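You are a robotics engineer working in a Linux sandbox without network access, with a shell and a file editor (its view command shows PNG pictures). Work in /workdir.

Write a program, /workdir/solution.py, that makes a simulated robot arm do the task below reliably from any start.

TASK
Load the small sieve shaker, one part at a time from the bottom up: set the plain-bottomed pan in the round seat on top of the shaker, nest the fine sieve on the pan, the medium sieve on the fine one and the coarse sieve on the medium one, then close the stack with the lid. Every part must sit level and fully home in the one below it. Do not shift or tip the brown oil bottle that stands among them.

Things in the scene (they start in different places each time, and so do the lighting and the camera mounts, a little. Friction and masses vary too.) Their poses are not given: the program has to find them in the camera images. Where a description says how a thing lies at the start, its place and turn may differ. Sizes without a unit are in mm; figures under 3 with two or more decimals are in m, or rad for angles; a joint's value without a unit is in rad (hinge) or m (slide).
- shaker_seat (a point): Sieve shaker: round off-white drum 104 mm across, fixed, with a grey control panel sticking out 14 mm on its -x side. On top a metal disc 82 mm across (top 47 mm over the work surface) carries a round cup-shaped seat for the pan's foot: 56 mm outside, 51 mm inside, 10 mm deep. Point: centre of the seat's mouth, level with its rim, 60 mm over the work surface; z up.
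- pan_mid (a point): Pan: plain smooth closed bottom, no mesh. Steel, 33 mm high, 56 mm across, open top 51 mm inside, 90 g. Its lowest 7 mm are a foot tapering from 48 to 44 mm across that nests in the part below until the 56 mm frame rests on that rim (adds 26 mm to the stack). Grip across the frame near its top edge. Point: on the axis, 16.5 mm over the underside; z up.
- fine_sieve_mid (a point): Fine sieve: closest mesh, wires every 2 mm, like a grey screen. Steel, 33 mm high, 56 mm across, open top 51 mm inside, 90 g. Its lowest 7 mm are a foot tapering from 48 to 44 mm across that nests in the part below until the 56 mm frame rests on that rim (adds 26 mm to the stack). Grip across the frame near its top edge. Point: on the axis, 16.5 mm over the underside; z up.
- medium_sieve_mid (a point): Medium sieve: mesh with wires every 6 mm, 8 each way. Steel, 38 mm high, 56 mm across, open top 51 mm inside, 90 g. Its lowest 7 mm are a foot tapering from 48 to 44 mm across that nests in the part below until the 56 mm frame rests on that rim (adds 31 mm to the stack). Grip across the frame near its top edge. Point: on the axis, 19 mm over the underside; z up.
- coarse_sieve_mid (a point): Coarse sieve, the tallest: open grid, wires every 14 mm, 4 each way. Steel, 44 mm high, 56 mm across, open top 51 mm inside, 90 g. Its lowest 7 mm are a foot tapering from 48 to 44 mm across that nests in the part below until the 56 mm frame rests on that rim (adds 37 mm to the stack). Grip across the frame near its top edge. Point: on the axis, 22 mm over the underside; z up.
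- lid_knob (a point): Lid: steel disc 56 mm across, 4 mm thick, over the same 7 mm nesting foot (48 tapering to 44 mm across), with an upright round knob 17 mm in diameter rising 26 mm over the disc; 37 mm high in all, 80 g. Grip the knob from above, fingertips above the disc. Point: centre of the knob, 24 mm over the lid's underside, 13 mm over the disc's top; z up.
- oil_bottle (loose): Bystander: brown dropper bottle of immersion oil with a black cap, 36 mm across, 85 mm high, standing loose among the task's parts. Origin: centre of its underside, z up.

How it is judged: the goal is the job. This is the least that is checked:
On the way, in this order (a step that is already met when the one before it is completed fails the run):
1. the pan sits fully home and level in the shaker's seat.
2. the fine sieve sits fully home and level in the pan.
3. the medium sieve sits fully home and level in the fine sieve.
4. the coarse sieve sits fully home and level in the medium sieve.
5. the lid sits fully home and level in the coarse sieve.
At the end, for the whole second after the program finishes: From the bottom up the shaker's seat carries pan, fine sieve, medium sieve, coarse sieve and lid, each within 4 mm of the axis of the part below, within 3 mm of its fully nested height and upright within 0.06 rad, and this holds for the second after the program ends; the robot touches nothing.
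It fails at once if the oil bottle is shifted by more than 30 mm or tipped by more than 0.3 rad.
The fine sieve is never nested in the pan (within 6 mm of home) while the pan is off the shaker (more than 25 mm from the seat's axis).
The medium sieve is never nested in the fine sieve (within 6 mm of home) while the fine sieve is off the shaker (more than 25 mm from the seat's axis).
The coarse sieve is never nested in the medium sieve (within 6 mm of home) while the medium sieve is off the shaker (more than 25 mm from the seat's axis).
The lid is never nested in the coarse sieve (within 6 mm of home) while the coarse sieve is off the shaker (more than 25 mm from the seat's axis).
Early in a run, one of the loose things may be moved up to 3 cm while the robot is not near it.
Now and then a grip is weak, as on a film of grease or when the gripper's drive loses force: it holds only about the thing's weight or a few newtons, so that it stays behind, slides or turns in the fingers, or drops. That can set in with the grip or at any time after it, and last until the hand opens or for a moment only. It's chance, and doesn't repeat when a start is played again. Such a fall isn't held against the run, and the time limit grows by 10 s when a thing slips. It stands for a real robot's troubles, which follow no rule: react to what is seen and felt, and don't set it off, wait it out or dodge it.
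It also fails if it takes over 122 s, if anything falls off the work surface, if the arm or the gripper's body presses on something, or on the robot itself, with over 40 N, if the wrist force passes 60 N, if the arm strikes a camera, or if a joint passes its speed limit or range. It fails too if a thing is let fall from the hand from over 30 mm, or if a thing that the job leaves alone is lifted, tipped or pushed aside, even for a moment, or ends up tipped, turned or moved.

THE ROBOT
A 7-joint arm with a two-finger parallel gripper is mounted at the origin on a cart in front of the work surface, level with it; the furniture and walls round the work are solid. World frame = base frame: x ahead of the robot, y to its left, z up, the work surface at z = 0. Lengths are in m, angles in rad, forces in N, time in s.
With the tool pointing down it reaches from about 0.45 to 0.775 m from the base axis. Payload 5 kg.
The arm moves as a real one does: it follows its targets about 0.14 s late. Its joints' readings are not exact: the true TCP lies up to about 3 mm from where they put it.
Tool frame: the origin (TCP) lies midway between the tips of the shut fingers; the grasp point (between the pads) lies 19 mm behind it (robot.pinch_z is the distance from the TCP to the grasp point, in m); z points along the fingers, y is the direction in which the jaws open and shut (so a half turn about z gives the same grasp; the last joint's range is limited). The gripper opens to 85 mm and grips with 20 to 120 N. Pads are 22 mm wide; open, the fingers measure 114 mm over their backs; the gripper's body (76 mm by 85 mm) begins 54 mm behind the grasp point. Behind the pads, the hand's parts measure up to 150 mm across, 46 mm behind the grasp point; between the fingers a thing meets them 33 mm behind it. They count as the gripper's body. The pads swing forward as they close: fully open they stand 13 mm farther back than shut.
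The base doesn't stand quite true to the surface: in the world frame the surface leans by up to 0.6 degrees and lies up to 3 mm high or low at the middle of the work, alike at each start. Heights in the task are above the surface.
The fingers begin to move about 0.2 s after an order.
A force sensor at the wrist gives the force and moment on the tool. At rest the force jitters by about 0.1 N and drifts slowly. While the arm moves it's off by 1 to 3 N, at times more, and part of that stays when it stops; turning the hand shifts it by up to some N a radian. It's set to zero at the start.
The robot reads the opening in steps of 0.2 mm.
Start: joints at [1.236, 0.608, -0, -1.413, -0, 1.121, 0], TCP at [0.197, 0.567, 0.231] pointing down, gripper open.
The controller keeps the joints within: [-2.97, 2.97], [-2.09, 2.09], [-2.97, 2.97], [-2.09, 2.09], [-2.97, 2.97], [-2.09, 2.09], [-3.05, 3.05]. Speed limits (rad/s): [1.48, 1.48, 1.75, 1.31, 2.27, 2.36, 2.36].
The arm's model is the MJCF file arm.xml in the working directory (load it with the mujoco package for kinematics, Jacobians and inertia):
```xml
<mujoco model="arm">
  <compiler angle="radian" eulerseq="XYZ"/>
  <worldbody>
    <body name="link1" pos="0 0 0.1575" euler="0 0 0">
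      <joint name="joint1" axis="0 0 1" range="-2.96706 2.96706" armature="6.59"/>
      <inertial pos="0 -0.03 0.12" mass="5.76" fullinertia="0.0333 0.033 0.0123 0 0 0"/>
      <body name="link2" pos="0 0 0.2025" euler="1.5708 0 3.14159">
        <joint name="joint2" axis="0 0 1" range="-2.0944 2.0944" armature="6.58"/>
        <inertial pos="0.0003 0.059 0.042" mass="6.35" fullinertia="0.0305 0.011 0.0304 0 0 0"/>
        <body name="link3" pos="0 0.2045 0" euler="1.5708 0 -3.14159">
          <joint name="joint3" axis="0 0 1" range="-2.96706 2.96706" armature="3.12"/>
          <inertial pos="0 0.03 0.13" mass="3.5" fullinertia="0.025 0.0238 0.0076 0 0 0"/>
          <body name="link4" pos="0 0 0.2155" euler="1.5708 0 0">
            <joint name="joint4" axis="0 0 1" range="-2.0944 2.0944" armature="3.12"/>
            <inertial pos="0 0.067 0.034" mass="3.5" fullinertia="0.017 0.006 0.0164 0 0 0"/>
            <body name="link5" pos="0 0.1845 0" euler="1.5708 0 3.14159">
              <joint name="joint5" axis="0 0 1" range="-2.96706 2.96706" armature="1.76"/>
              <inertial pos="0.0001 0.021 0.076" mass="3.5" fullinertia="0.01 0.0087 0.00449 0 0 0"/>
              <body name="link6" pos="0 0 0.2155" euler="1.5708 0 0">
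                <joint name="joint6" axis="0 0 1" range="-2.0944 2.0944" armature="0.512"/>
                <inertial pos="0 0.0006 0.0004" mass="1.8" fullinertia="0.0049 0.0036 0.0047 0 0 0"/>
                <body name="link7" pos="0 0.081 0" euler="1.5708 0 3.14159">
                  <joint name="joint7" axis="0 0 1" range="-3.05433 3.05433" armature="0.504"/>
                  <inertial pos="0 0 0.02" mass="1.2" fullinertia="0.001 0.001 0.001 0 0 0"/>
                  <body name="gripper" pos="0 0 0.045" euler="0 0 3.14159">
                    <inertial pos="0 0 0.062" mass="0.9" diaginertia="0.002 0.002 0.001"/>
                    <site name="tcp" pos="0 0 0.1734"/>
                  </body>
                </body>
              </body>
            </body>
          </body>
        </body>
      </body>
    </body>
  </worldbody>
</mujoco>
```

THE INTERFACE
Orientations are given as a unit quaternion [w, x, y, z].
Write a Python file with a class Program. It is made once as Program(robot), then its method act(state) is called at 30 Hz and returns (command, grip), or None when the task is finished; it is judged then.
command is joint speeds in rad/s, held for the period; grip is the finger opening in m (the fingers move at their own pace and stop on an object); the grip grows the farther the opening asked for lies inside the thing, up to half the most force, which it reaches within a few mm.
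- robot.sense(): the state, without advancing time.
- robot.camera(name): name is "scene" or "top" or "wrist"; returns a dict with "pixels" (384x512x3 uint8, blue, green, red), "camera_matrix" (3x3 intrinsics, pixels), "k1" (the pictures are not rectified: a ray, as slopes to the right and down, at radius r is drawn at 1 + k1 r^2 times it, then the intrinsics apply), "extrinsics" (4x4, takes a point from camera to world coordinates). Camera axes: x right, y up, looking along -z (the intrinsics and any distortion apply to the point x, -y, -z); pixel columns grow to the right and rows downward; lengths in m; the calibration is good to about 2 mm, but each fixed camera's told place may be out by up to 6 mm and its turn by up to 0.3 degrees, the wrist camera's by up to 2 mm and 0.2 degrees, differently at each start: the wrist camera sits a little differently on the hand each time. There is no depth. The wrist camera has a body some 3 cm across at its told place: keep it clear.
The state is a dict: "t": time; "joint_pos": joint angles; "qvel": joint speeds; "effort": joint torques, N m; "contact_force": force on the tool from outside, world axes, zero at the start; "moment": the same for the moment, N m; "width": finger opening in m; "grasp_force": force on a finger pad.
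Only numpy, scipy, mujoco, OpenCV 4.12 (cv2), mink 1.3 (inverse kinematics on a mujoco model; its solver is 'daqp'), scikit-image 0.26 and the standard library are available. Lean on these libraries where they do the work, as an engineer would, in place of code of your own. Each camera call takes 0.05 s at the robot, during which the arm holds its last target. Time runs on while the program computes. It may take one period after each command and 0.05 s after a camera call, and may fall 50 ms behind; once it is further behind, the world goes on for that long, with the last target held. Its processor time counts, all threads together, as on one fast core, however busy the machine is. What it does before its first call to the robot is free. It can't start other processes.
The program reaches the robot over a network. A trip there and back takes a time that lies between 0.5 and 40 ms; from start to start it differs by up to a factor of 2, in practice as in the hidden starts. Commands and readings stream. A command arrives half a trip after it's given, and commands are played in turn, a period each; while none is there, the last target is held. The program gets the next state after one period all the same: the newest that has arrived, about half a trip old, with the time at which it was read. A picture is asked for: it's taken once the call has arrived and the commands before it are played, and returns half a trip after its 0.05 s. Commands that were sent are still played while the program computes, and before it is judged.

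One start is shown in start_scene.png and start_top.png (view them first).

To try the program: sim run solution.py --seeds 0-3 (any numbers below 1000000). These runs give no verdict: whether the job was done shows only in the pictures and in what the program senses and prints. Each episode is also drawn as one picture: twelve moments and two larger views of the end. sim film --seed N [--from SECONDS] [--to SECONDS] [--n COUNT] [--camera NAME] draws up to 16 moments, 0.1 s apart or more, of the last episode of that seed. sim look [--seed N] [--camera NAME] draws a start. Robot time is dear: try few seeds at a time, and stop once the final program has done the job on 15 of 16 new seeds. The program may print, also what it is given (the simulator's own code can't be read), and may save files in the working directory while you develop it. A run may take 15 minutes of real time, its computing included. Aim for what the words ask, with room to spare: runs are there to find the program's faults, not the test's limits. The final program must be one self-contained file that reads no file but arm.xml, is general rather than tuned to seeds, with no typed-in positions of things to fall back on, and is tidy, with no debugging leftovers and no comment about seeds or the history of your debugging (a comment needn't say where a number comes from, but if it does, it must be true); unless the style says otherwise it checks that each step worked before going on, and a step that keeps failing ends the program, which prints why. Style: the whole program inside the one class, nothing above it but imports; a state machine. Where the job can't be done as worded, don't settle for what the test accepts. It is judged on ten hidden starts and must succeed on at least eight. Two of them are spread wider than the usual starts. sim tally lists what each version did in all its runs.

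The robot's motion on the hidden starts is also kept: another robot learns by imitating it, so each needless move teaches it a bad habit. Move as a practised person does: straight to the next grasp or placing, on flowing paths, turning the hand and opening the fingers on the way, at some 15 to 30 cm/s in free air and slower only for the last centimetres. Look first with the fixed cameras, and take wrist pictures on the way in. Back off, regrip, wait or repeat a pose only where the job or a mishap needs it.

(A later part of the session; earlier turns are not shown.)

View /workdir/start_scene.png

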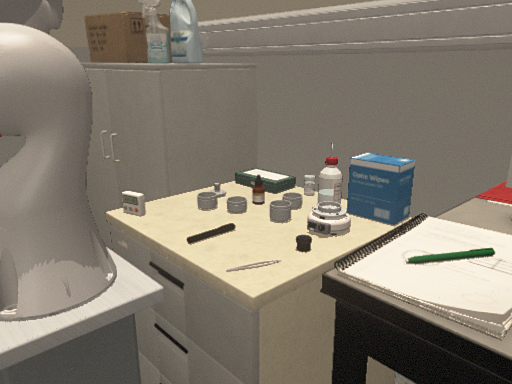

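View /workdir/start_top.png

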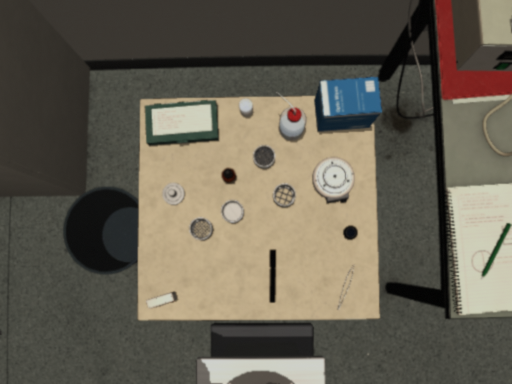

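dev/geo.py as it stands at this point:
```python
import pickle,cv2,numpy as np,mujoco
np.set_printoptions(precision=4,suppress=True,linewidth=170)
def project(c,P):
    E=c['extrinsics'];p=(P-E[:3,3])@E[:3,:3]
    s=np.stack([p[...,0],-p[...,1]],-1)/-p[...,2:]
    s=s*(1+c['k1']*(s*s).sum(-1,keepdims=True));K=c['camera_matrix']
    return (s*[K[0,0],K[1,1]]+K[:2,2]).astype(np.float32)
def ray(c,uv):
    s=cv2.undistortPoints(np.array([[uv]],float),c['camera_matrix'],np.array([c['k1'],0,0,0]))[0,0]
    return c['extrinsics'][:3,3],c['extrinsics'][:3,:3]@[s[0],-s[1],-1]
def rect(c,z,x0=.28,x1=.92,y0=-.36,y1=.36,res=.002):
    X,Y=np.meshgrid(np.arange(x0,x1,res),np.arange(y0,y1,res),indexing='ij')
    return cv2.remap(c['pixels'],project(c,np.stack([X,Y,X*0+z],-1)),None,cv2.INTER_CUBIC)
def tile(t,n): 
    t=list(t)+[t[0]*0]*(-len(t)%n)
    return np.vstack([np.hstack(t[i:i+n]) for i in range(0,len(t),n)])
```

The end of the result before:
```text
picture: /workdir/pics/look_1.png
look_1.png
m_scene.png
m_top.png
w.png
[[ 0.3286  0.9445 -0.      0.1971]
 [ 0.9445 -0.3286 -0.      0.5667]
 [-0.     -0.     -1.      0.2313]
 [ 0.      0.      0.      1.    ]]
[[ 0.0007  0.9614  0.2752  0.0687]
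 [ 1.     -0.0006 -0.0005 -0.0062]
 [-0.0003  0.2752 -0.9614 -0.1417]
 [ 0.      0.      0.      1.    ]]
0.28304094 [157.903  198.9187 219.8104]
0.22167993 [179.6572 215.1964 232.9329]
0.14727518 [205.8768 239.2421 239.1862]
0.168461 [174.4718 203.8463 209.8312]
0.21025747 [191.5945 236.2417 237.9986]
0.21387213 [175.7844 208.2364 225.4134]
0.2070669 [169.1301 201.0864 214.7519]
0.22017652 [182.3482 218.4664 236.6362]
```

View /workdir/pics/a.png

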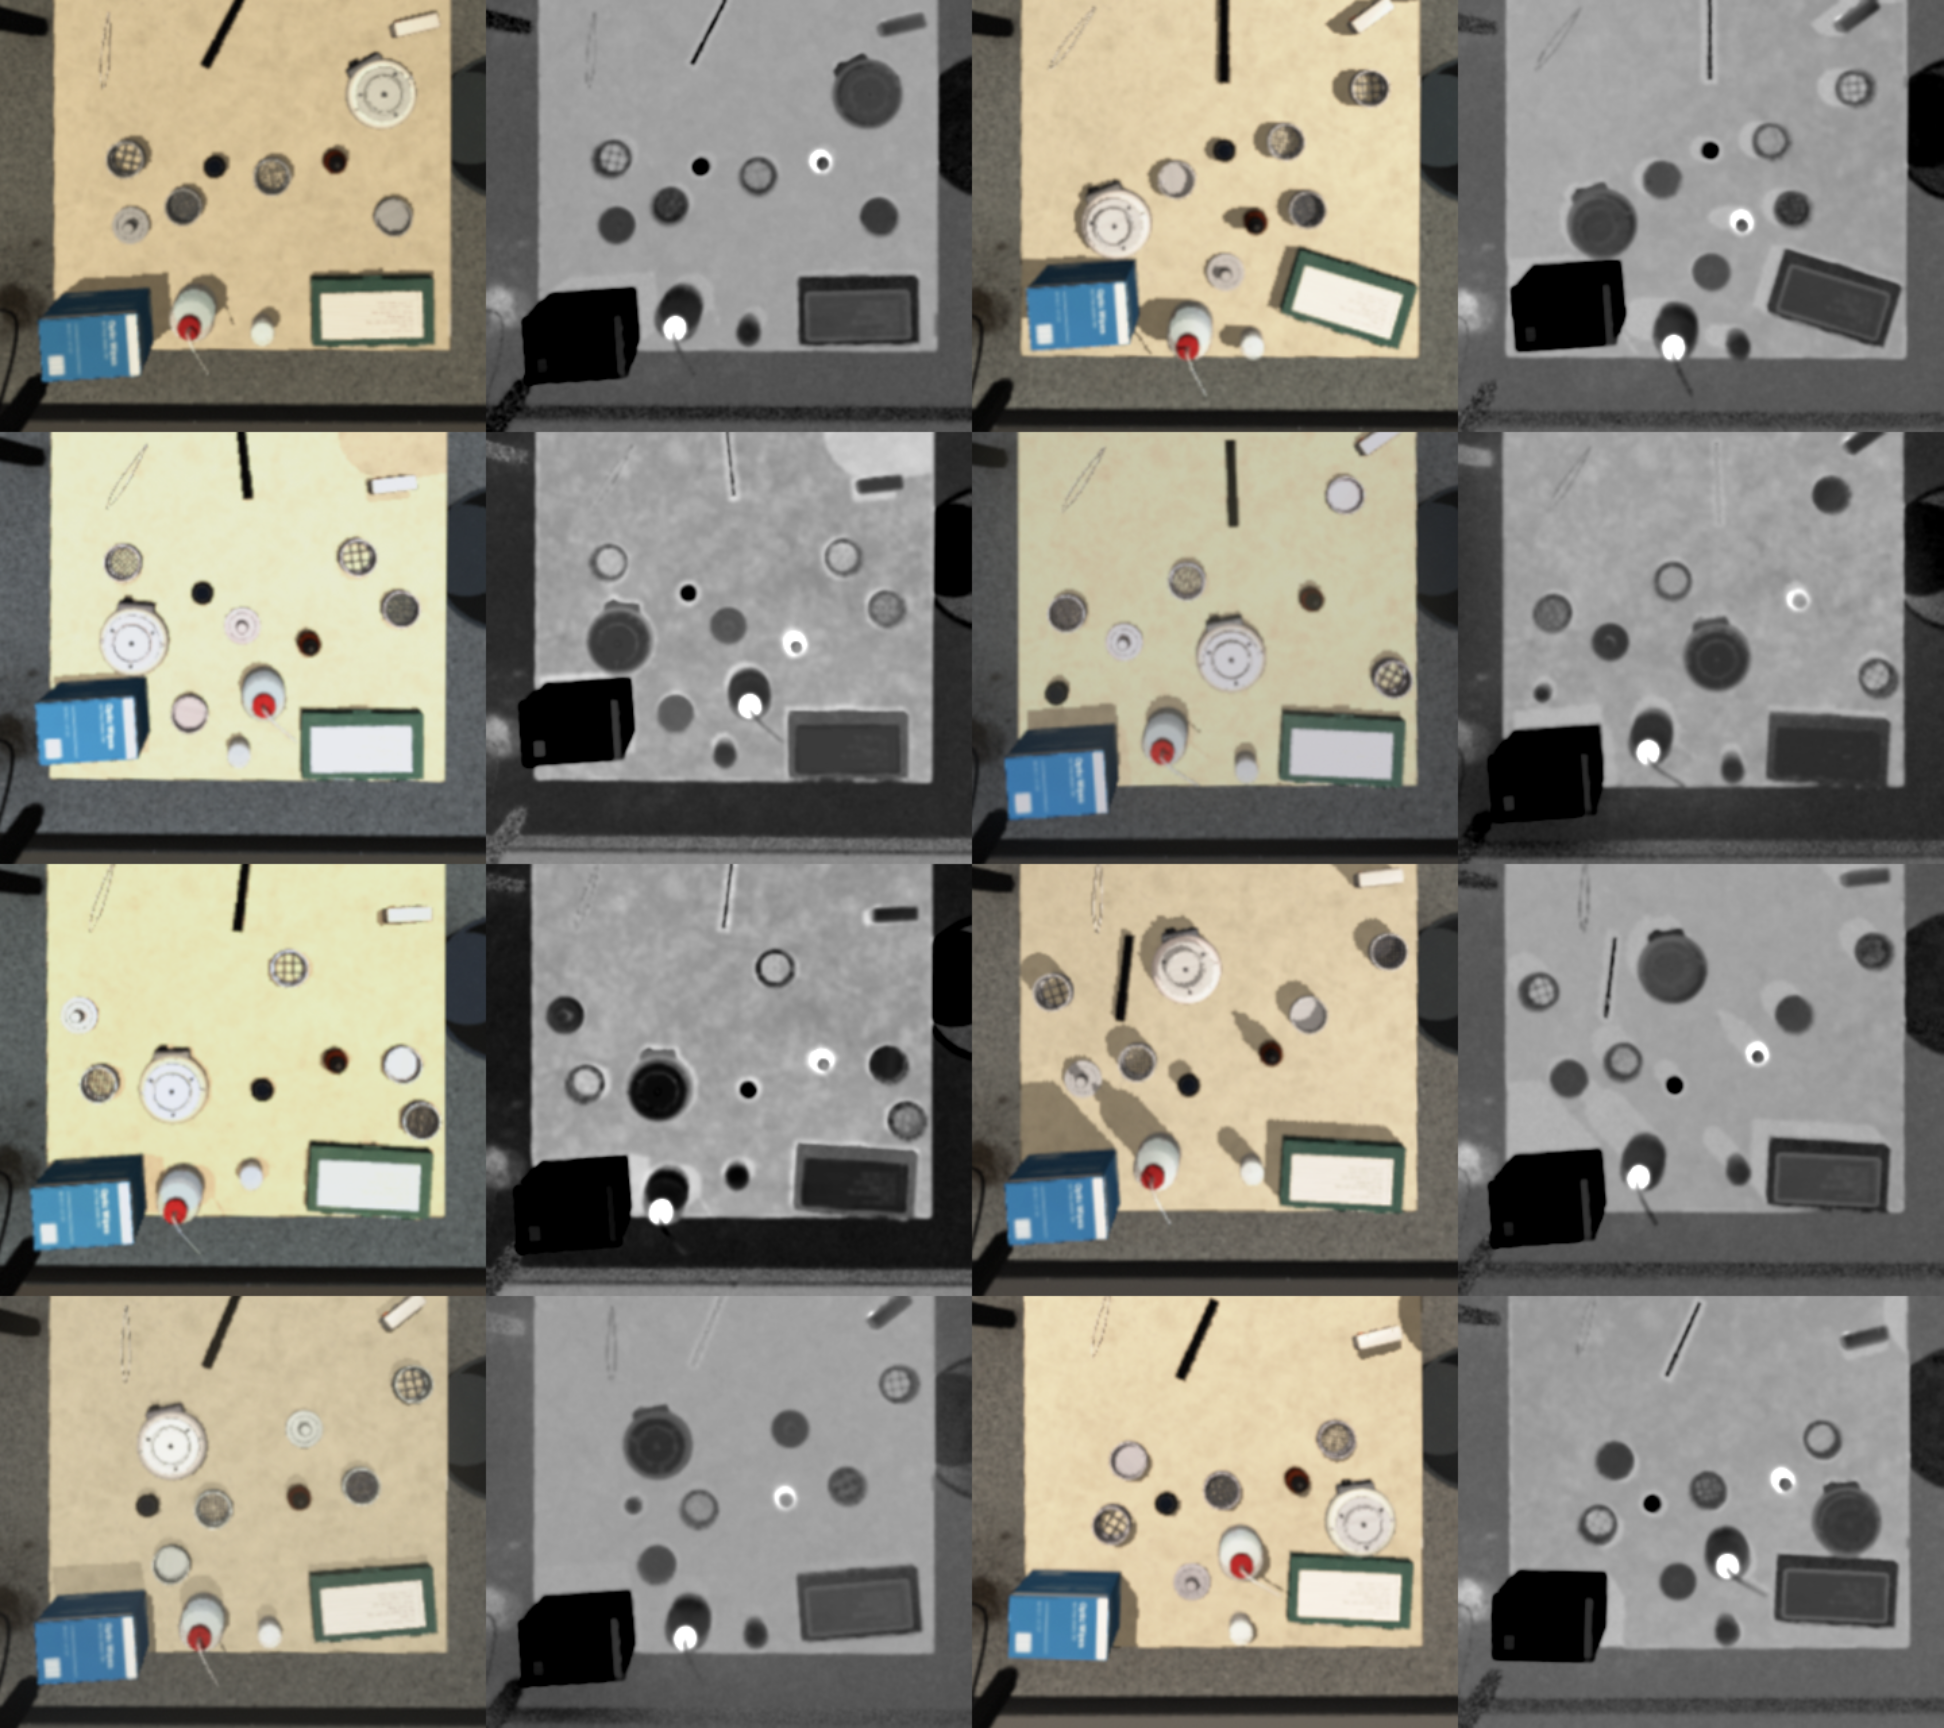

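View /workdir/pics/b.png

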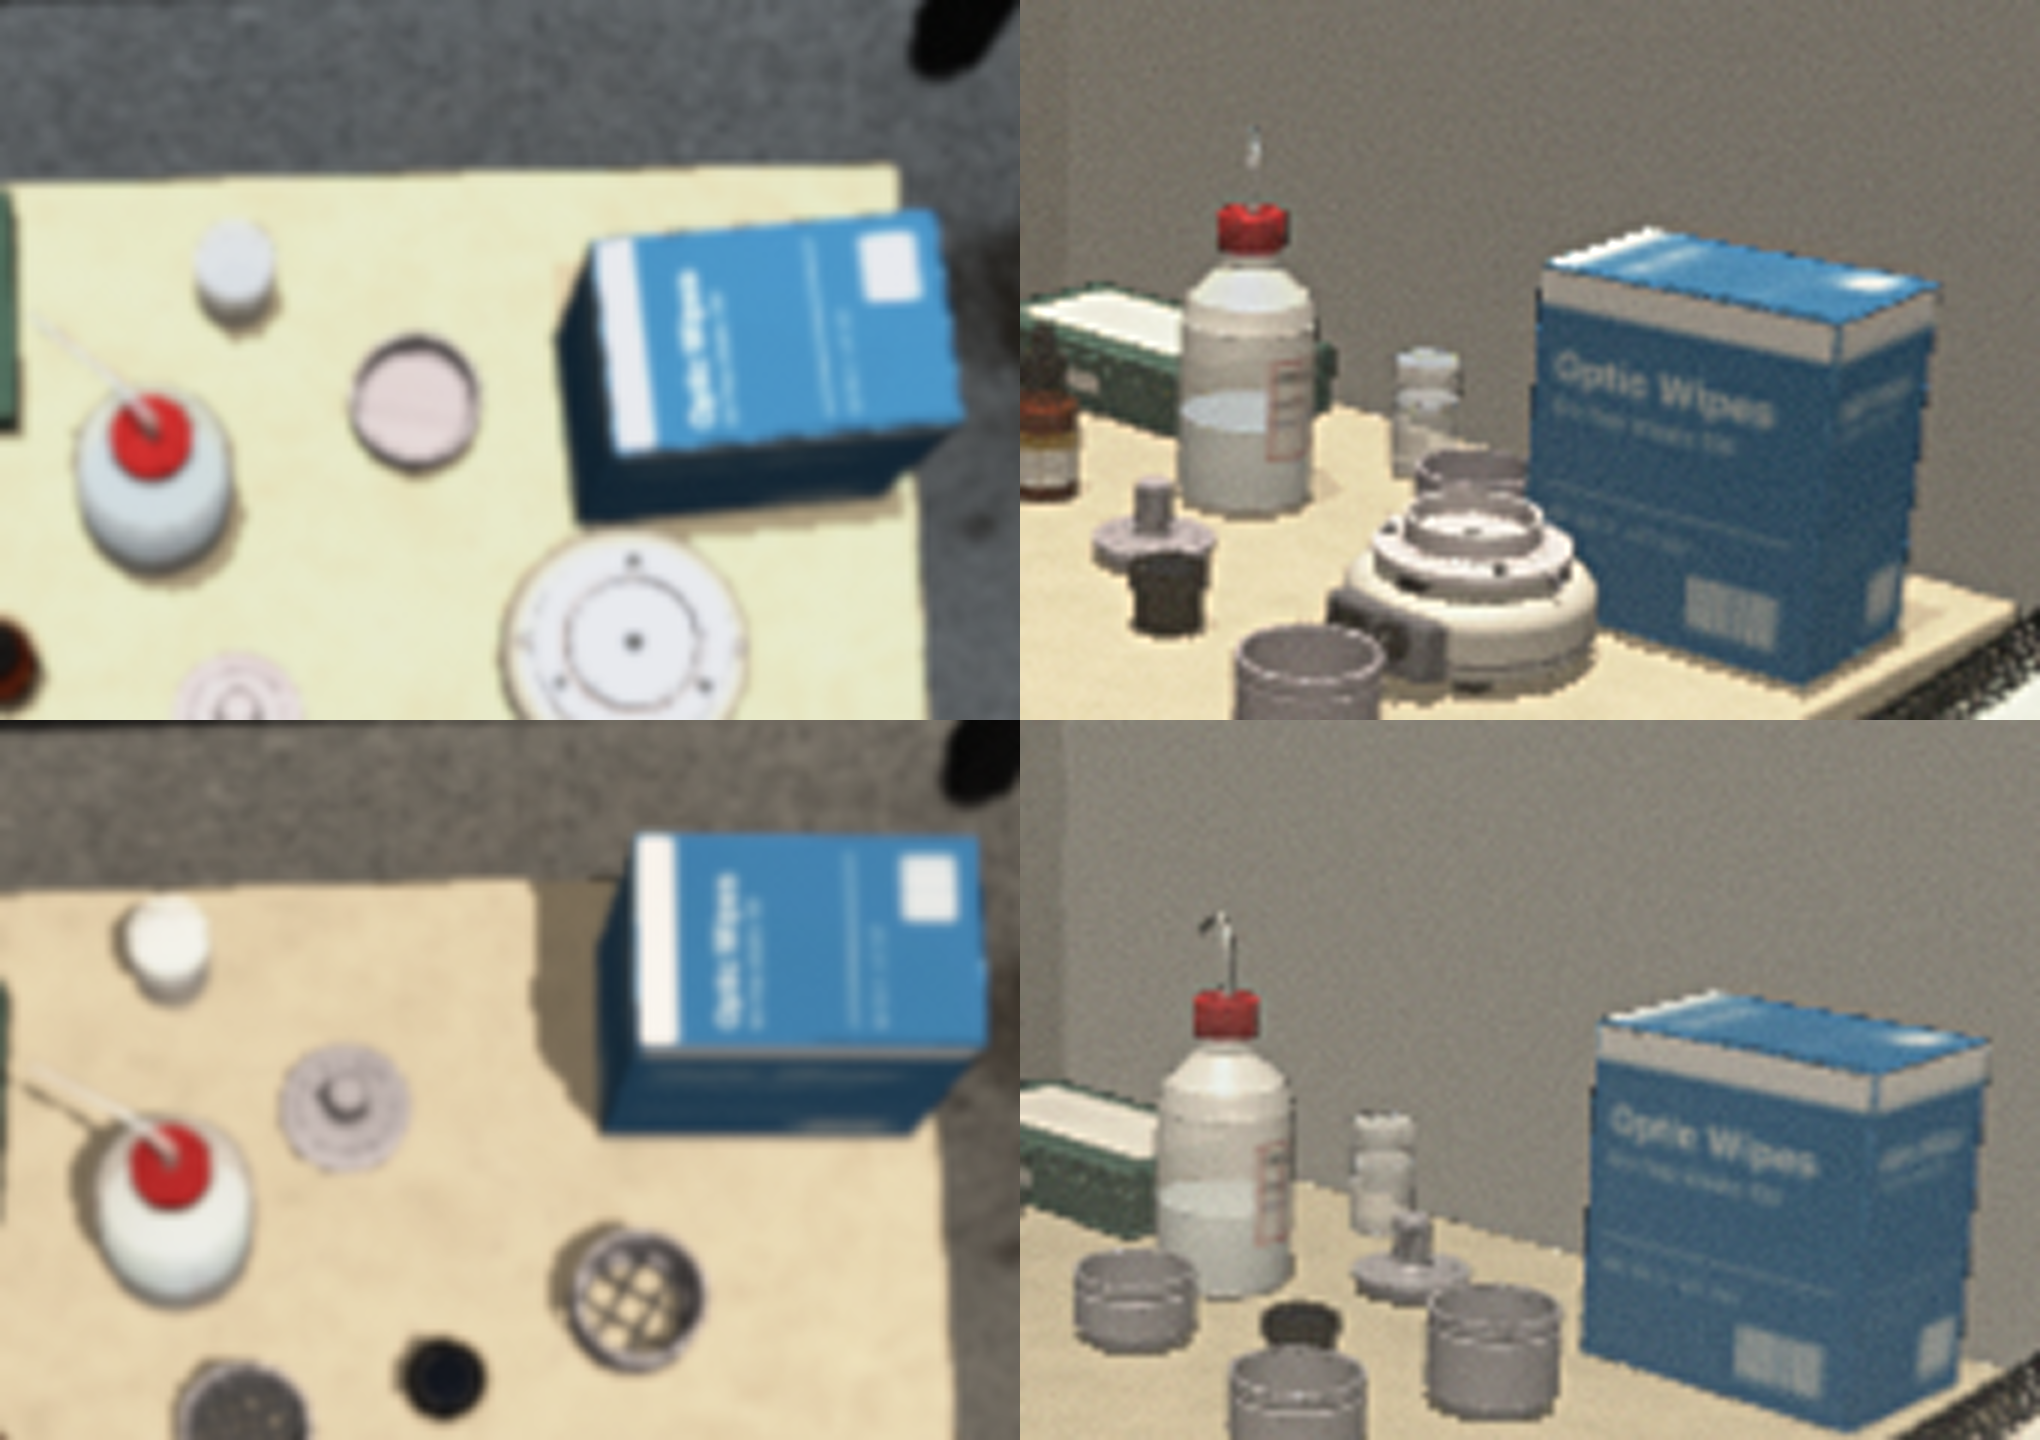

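```bash
cd /workdir; mkdir -p data/look; for s in $(seq 100 179); do p=$(sim look --seed $s --camera top | cut -d' ' -f2); mv $p data/look/t$s.png; done; cat > dev/b.py <<'E'
from geo import *
print(cv2.imread('data/look/t100.png').shape)
def tri(i,t,s):
    d=pickle.load(open(f'data/s{i}.pkl','rb'));oy=720*(i==14)
    A=np.zeros((3,3));b=np.zeros(3)
    for o,v in (ray(d['top'],(210+t[0]/6-.42,80+(t[1]-oy)/6-.42)),ray(d['scene'],(240+(s[0]-1020)/6-.42,120+(s[1]-oy)/6-.42))):
        v/=np.linalg.norm(v);M=np.eye(3)-np.outer(v,v);A+=M;b+=M@o
    return np.linalg.solve(A,b)
print('box',tri(4,(617,456),(1541,268)),tri(4,(965,420),(1840,325)),tri(4,(930,210),(1936,285)),tri(4,(885,497),(1800,686)))
print('cap',tri(4,(152,432),(1252,210)),tri(14,(171,1160),(1226,997)))
print('nozzle',tri(14,(150,1130),(1222,912)),tri(14,(25,1078),(1203,928)))
print('vial',tri(4,(235,262),(1428,357)),tri(14,(170,936),(1384,1120)))
print('black',tri(14,(443,1378),(1302,1320)))
print('green',tri(4,(15,415),(1335,348)))
E
python dev/b.py
cat > dev/top.py <<'E'
from geo import *
import glob,time
from scipy.optimize import linear_sum_assignment
def votes(y,L,r):
    n=32;h,w=y.shape;p=int(r)+4
    g=[np.pad(cv2.Sobel(y,-1,*o)/8,p) for o in((0,1),(1,0))]
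    S=np.zeros_like(y)
    for a in np.arange(n)*2*np.pi/n:
        c,s=float(np.cos(a)),float(np.sin(a));i,j=p+round(r*c),p+round(r*s)
        S+=np.clip((g[0][i:i+h,j:j+w]*c+g[1][i:i+h,j:j+w]*s)/.012,-1,1)
    return cv2.GaussianBlur(S/n,(0,0),.8)
def det(c):
    im=rect(c,.025);f=cv2.GaussianBlur(im.astype(np.float32),(0,0),1)+8
    y=np.log((f[...,1]+f[...,2])/2/f[...,0]); y-=np.median(y[50:250,70:290]);L=im.mean(2);L/=np.median(L[50:250,70:290])
    I,J=np.indices(y.shape)
    S=votes(y,L,26);sh=np.unravel_index(S.argmax(),S.shape);s0=S.max();S[np.hypot(I-sh[0],J-sh[1])<30]=0;s1=S.max()
    S=votes(y,L,14.3);S[np.hypot(I-sh[0],J-sh[1])<34]=0;P=[];F=[];sc=[]
    for k in range(6):
        p=np.unravel_index(S.argmax(),S.shape);sc.append(S.max());R=np.hypot(I-p[0],J-p[1]);S[R<22]=0;P.append(p)
        hp=np.log(cv2.GaussianBlur(L,(0,0),1)/cv2.GaussianBlur(L,(0,0),2.5))
        F.append([L[R<9].mean(),y[R<8].mean(),hp[R<8].std(),np.percentile(L[(R>11)&(R<14)],25)/np.percentile(L[R<11],75)])
    return im,sh,(s0,s1),P,np.array(sc),np.array(F)
D=[pickle.load(open(f'data/s{i}.pkl','rb'))['top'] for i in range(16)]
D+=[dict(D[1],pixels=cv2.imread(f)) for f in sorted(glob.glob('data/look/t*.png'))]
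if __name__=='__main__':
  rows=[];FF=[];SS=[];PP=[]
  for k,c in enumerate(D):
    im,sh,ss,P,sc,F=det(c);F=F[:5]
    o=list(np.argsort(-(F[:,0]-2*F[:,1])));a=sorted(o[:2],key=lambda i:F[i,3]+3*F[i,2]);b=sorted(o[2:],key=lambda i:F[i,0]+2*F[i,1]);b[1:]=sorted(b[1:],key=lambda i:F[i,2])
    o=[a[0]]+b+[a[1]];FF.append(F[o]);SS.append([*ss,sc[4],sc[5]]);PP.append(np.array([sh]+P[:5])*.002+[.28,-.36])
    im=np.pad(im,((20,20),(20,20),(0,0)))
    rows.append(np.hstack([im[P[i][0]:P[i][0]+40,P[i][1]:P[i][1]+40] for i in o]))
  FF=np.array(FF);SS=np.array(SS);print(FF.min(0),FF.mean(0),FF.max(0),FF.std(0),SS.min(0),SS.max(0),(SS[:,2]-SS[:,3]).min(),sep='\n')
  PP=np.array(PP);r=np.linalg.norm(PP,axis=2);print(PP.min(0),PP.max(0),r.min(0),r.max(0))
  cv2.imwrite('pics/a.png',cv2.resize(tile(rows,5),None,fx=1.8,fy=1.8))
E
python dev/top.py
```

View /workdir/pics/a.png

```text
(384, 512, 3)
box [ 0.6483 -0.1499  0.1476] [ 0.6578 -0.2836  0.1485] [ 0.7413 -0.2759  0.1471] [ 0.6571 -0.2818 -0.0011]
cap [0.6641 0.0275 0.1397] [0.6569 0.0349 0.1415]
nozzle [0.6598 0.041  0.1806] [0.6882 0.0862 0.1632]
vial [ 0.753  -0.0077  0.0571] [0.7718 0.0352 0.0597]
black [ 0.5896 -0.0737  0.0239]
green [0.7152 0.0617 0.0519]
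[[ 0.6091 -0.2196  0.009   0.4528]
 [ 0.2885 -0.1911  0.0124  0.9811]
 [ 0.4201 -0.0496  0.0172  0.5453]
 [ 0.4367 -0.0917  0.0411  0.4119]
 [ 0.5395 -0.1962  0.0277  0.7072]]
[[ 0.983  -0.1622  0.0266  0.6705]
 [ 0.4295 -0.1221  0.0383  1.2158]
 [ 0.6535 -0.0142  0.038   0.8348]
 [ 0.6982 -0.0079  0.0878  0.6774]
 [ 0.911  -0.1551  0.0863  0.9473]]
[[ 1.1887 -0.1061  0.0549  0.9011]
 [ 0.6469 -0.0139  0.0843  1.5486]
 [ 0.8271  0.0419  0.0716  1.2541]
 [ 0.838   0.029   0.1305  1.1088]
 [ 1.3186 -0.0967  0.1457  1.0206]]
[[0.1172 0.0219 0.0104 0.0888]
 [0.061  0.0376 0.0131 0.1124]
 [0.0796 0.0187 0.0116 0.1484]
 [0.0908 0.0159 0.0145 0.16  ]
 [0.0948 0.022  0.0258 0.0398]]
[0.6612 0.5953 0.8601 0.7544]
[0.9731 0.6887 0.9905 0.8773]
0.018515289
[[ 0.322 -0.222]
 [ 0.372 -0.246]
 [ 0.348 -0.258]
 [ 0.344 -0.26 ]
 [ 0.358 -0.234]
 [ 0.34  -0.266]] [[0.666 0.246]
 [0.716 0.266]
 [0.704 0.268]
 [0.684 0.276]
 [0.664 0.268]
 [0.728 0.27 ]] [0.378  0.3905 0.412  0.4023 0.3882 0.4016] [0.6661 0.7163 0.7049 0.7134 0.6913 0.7318]
```

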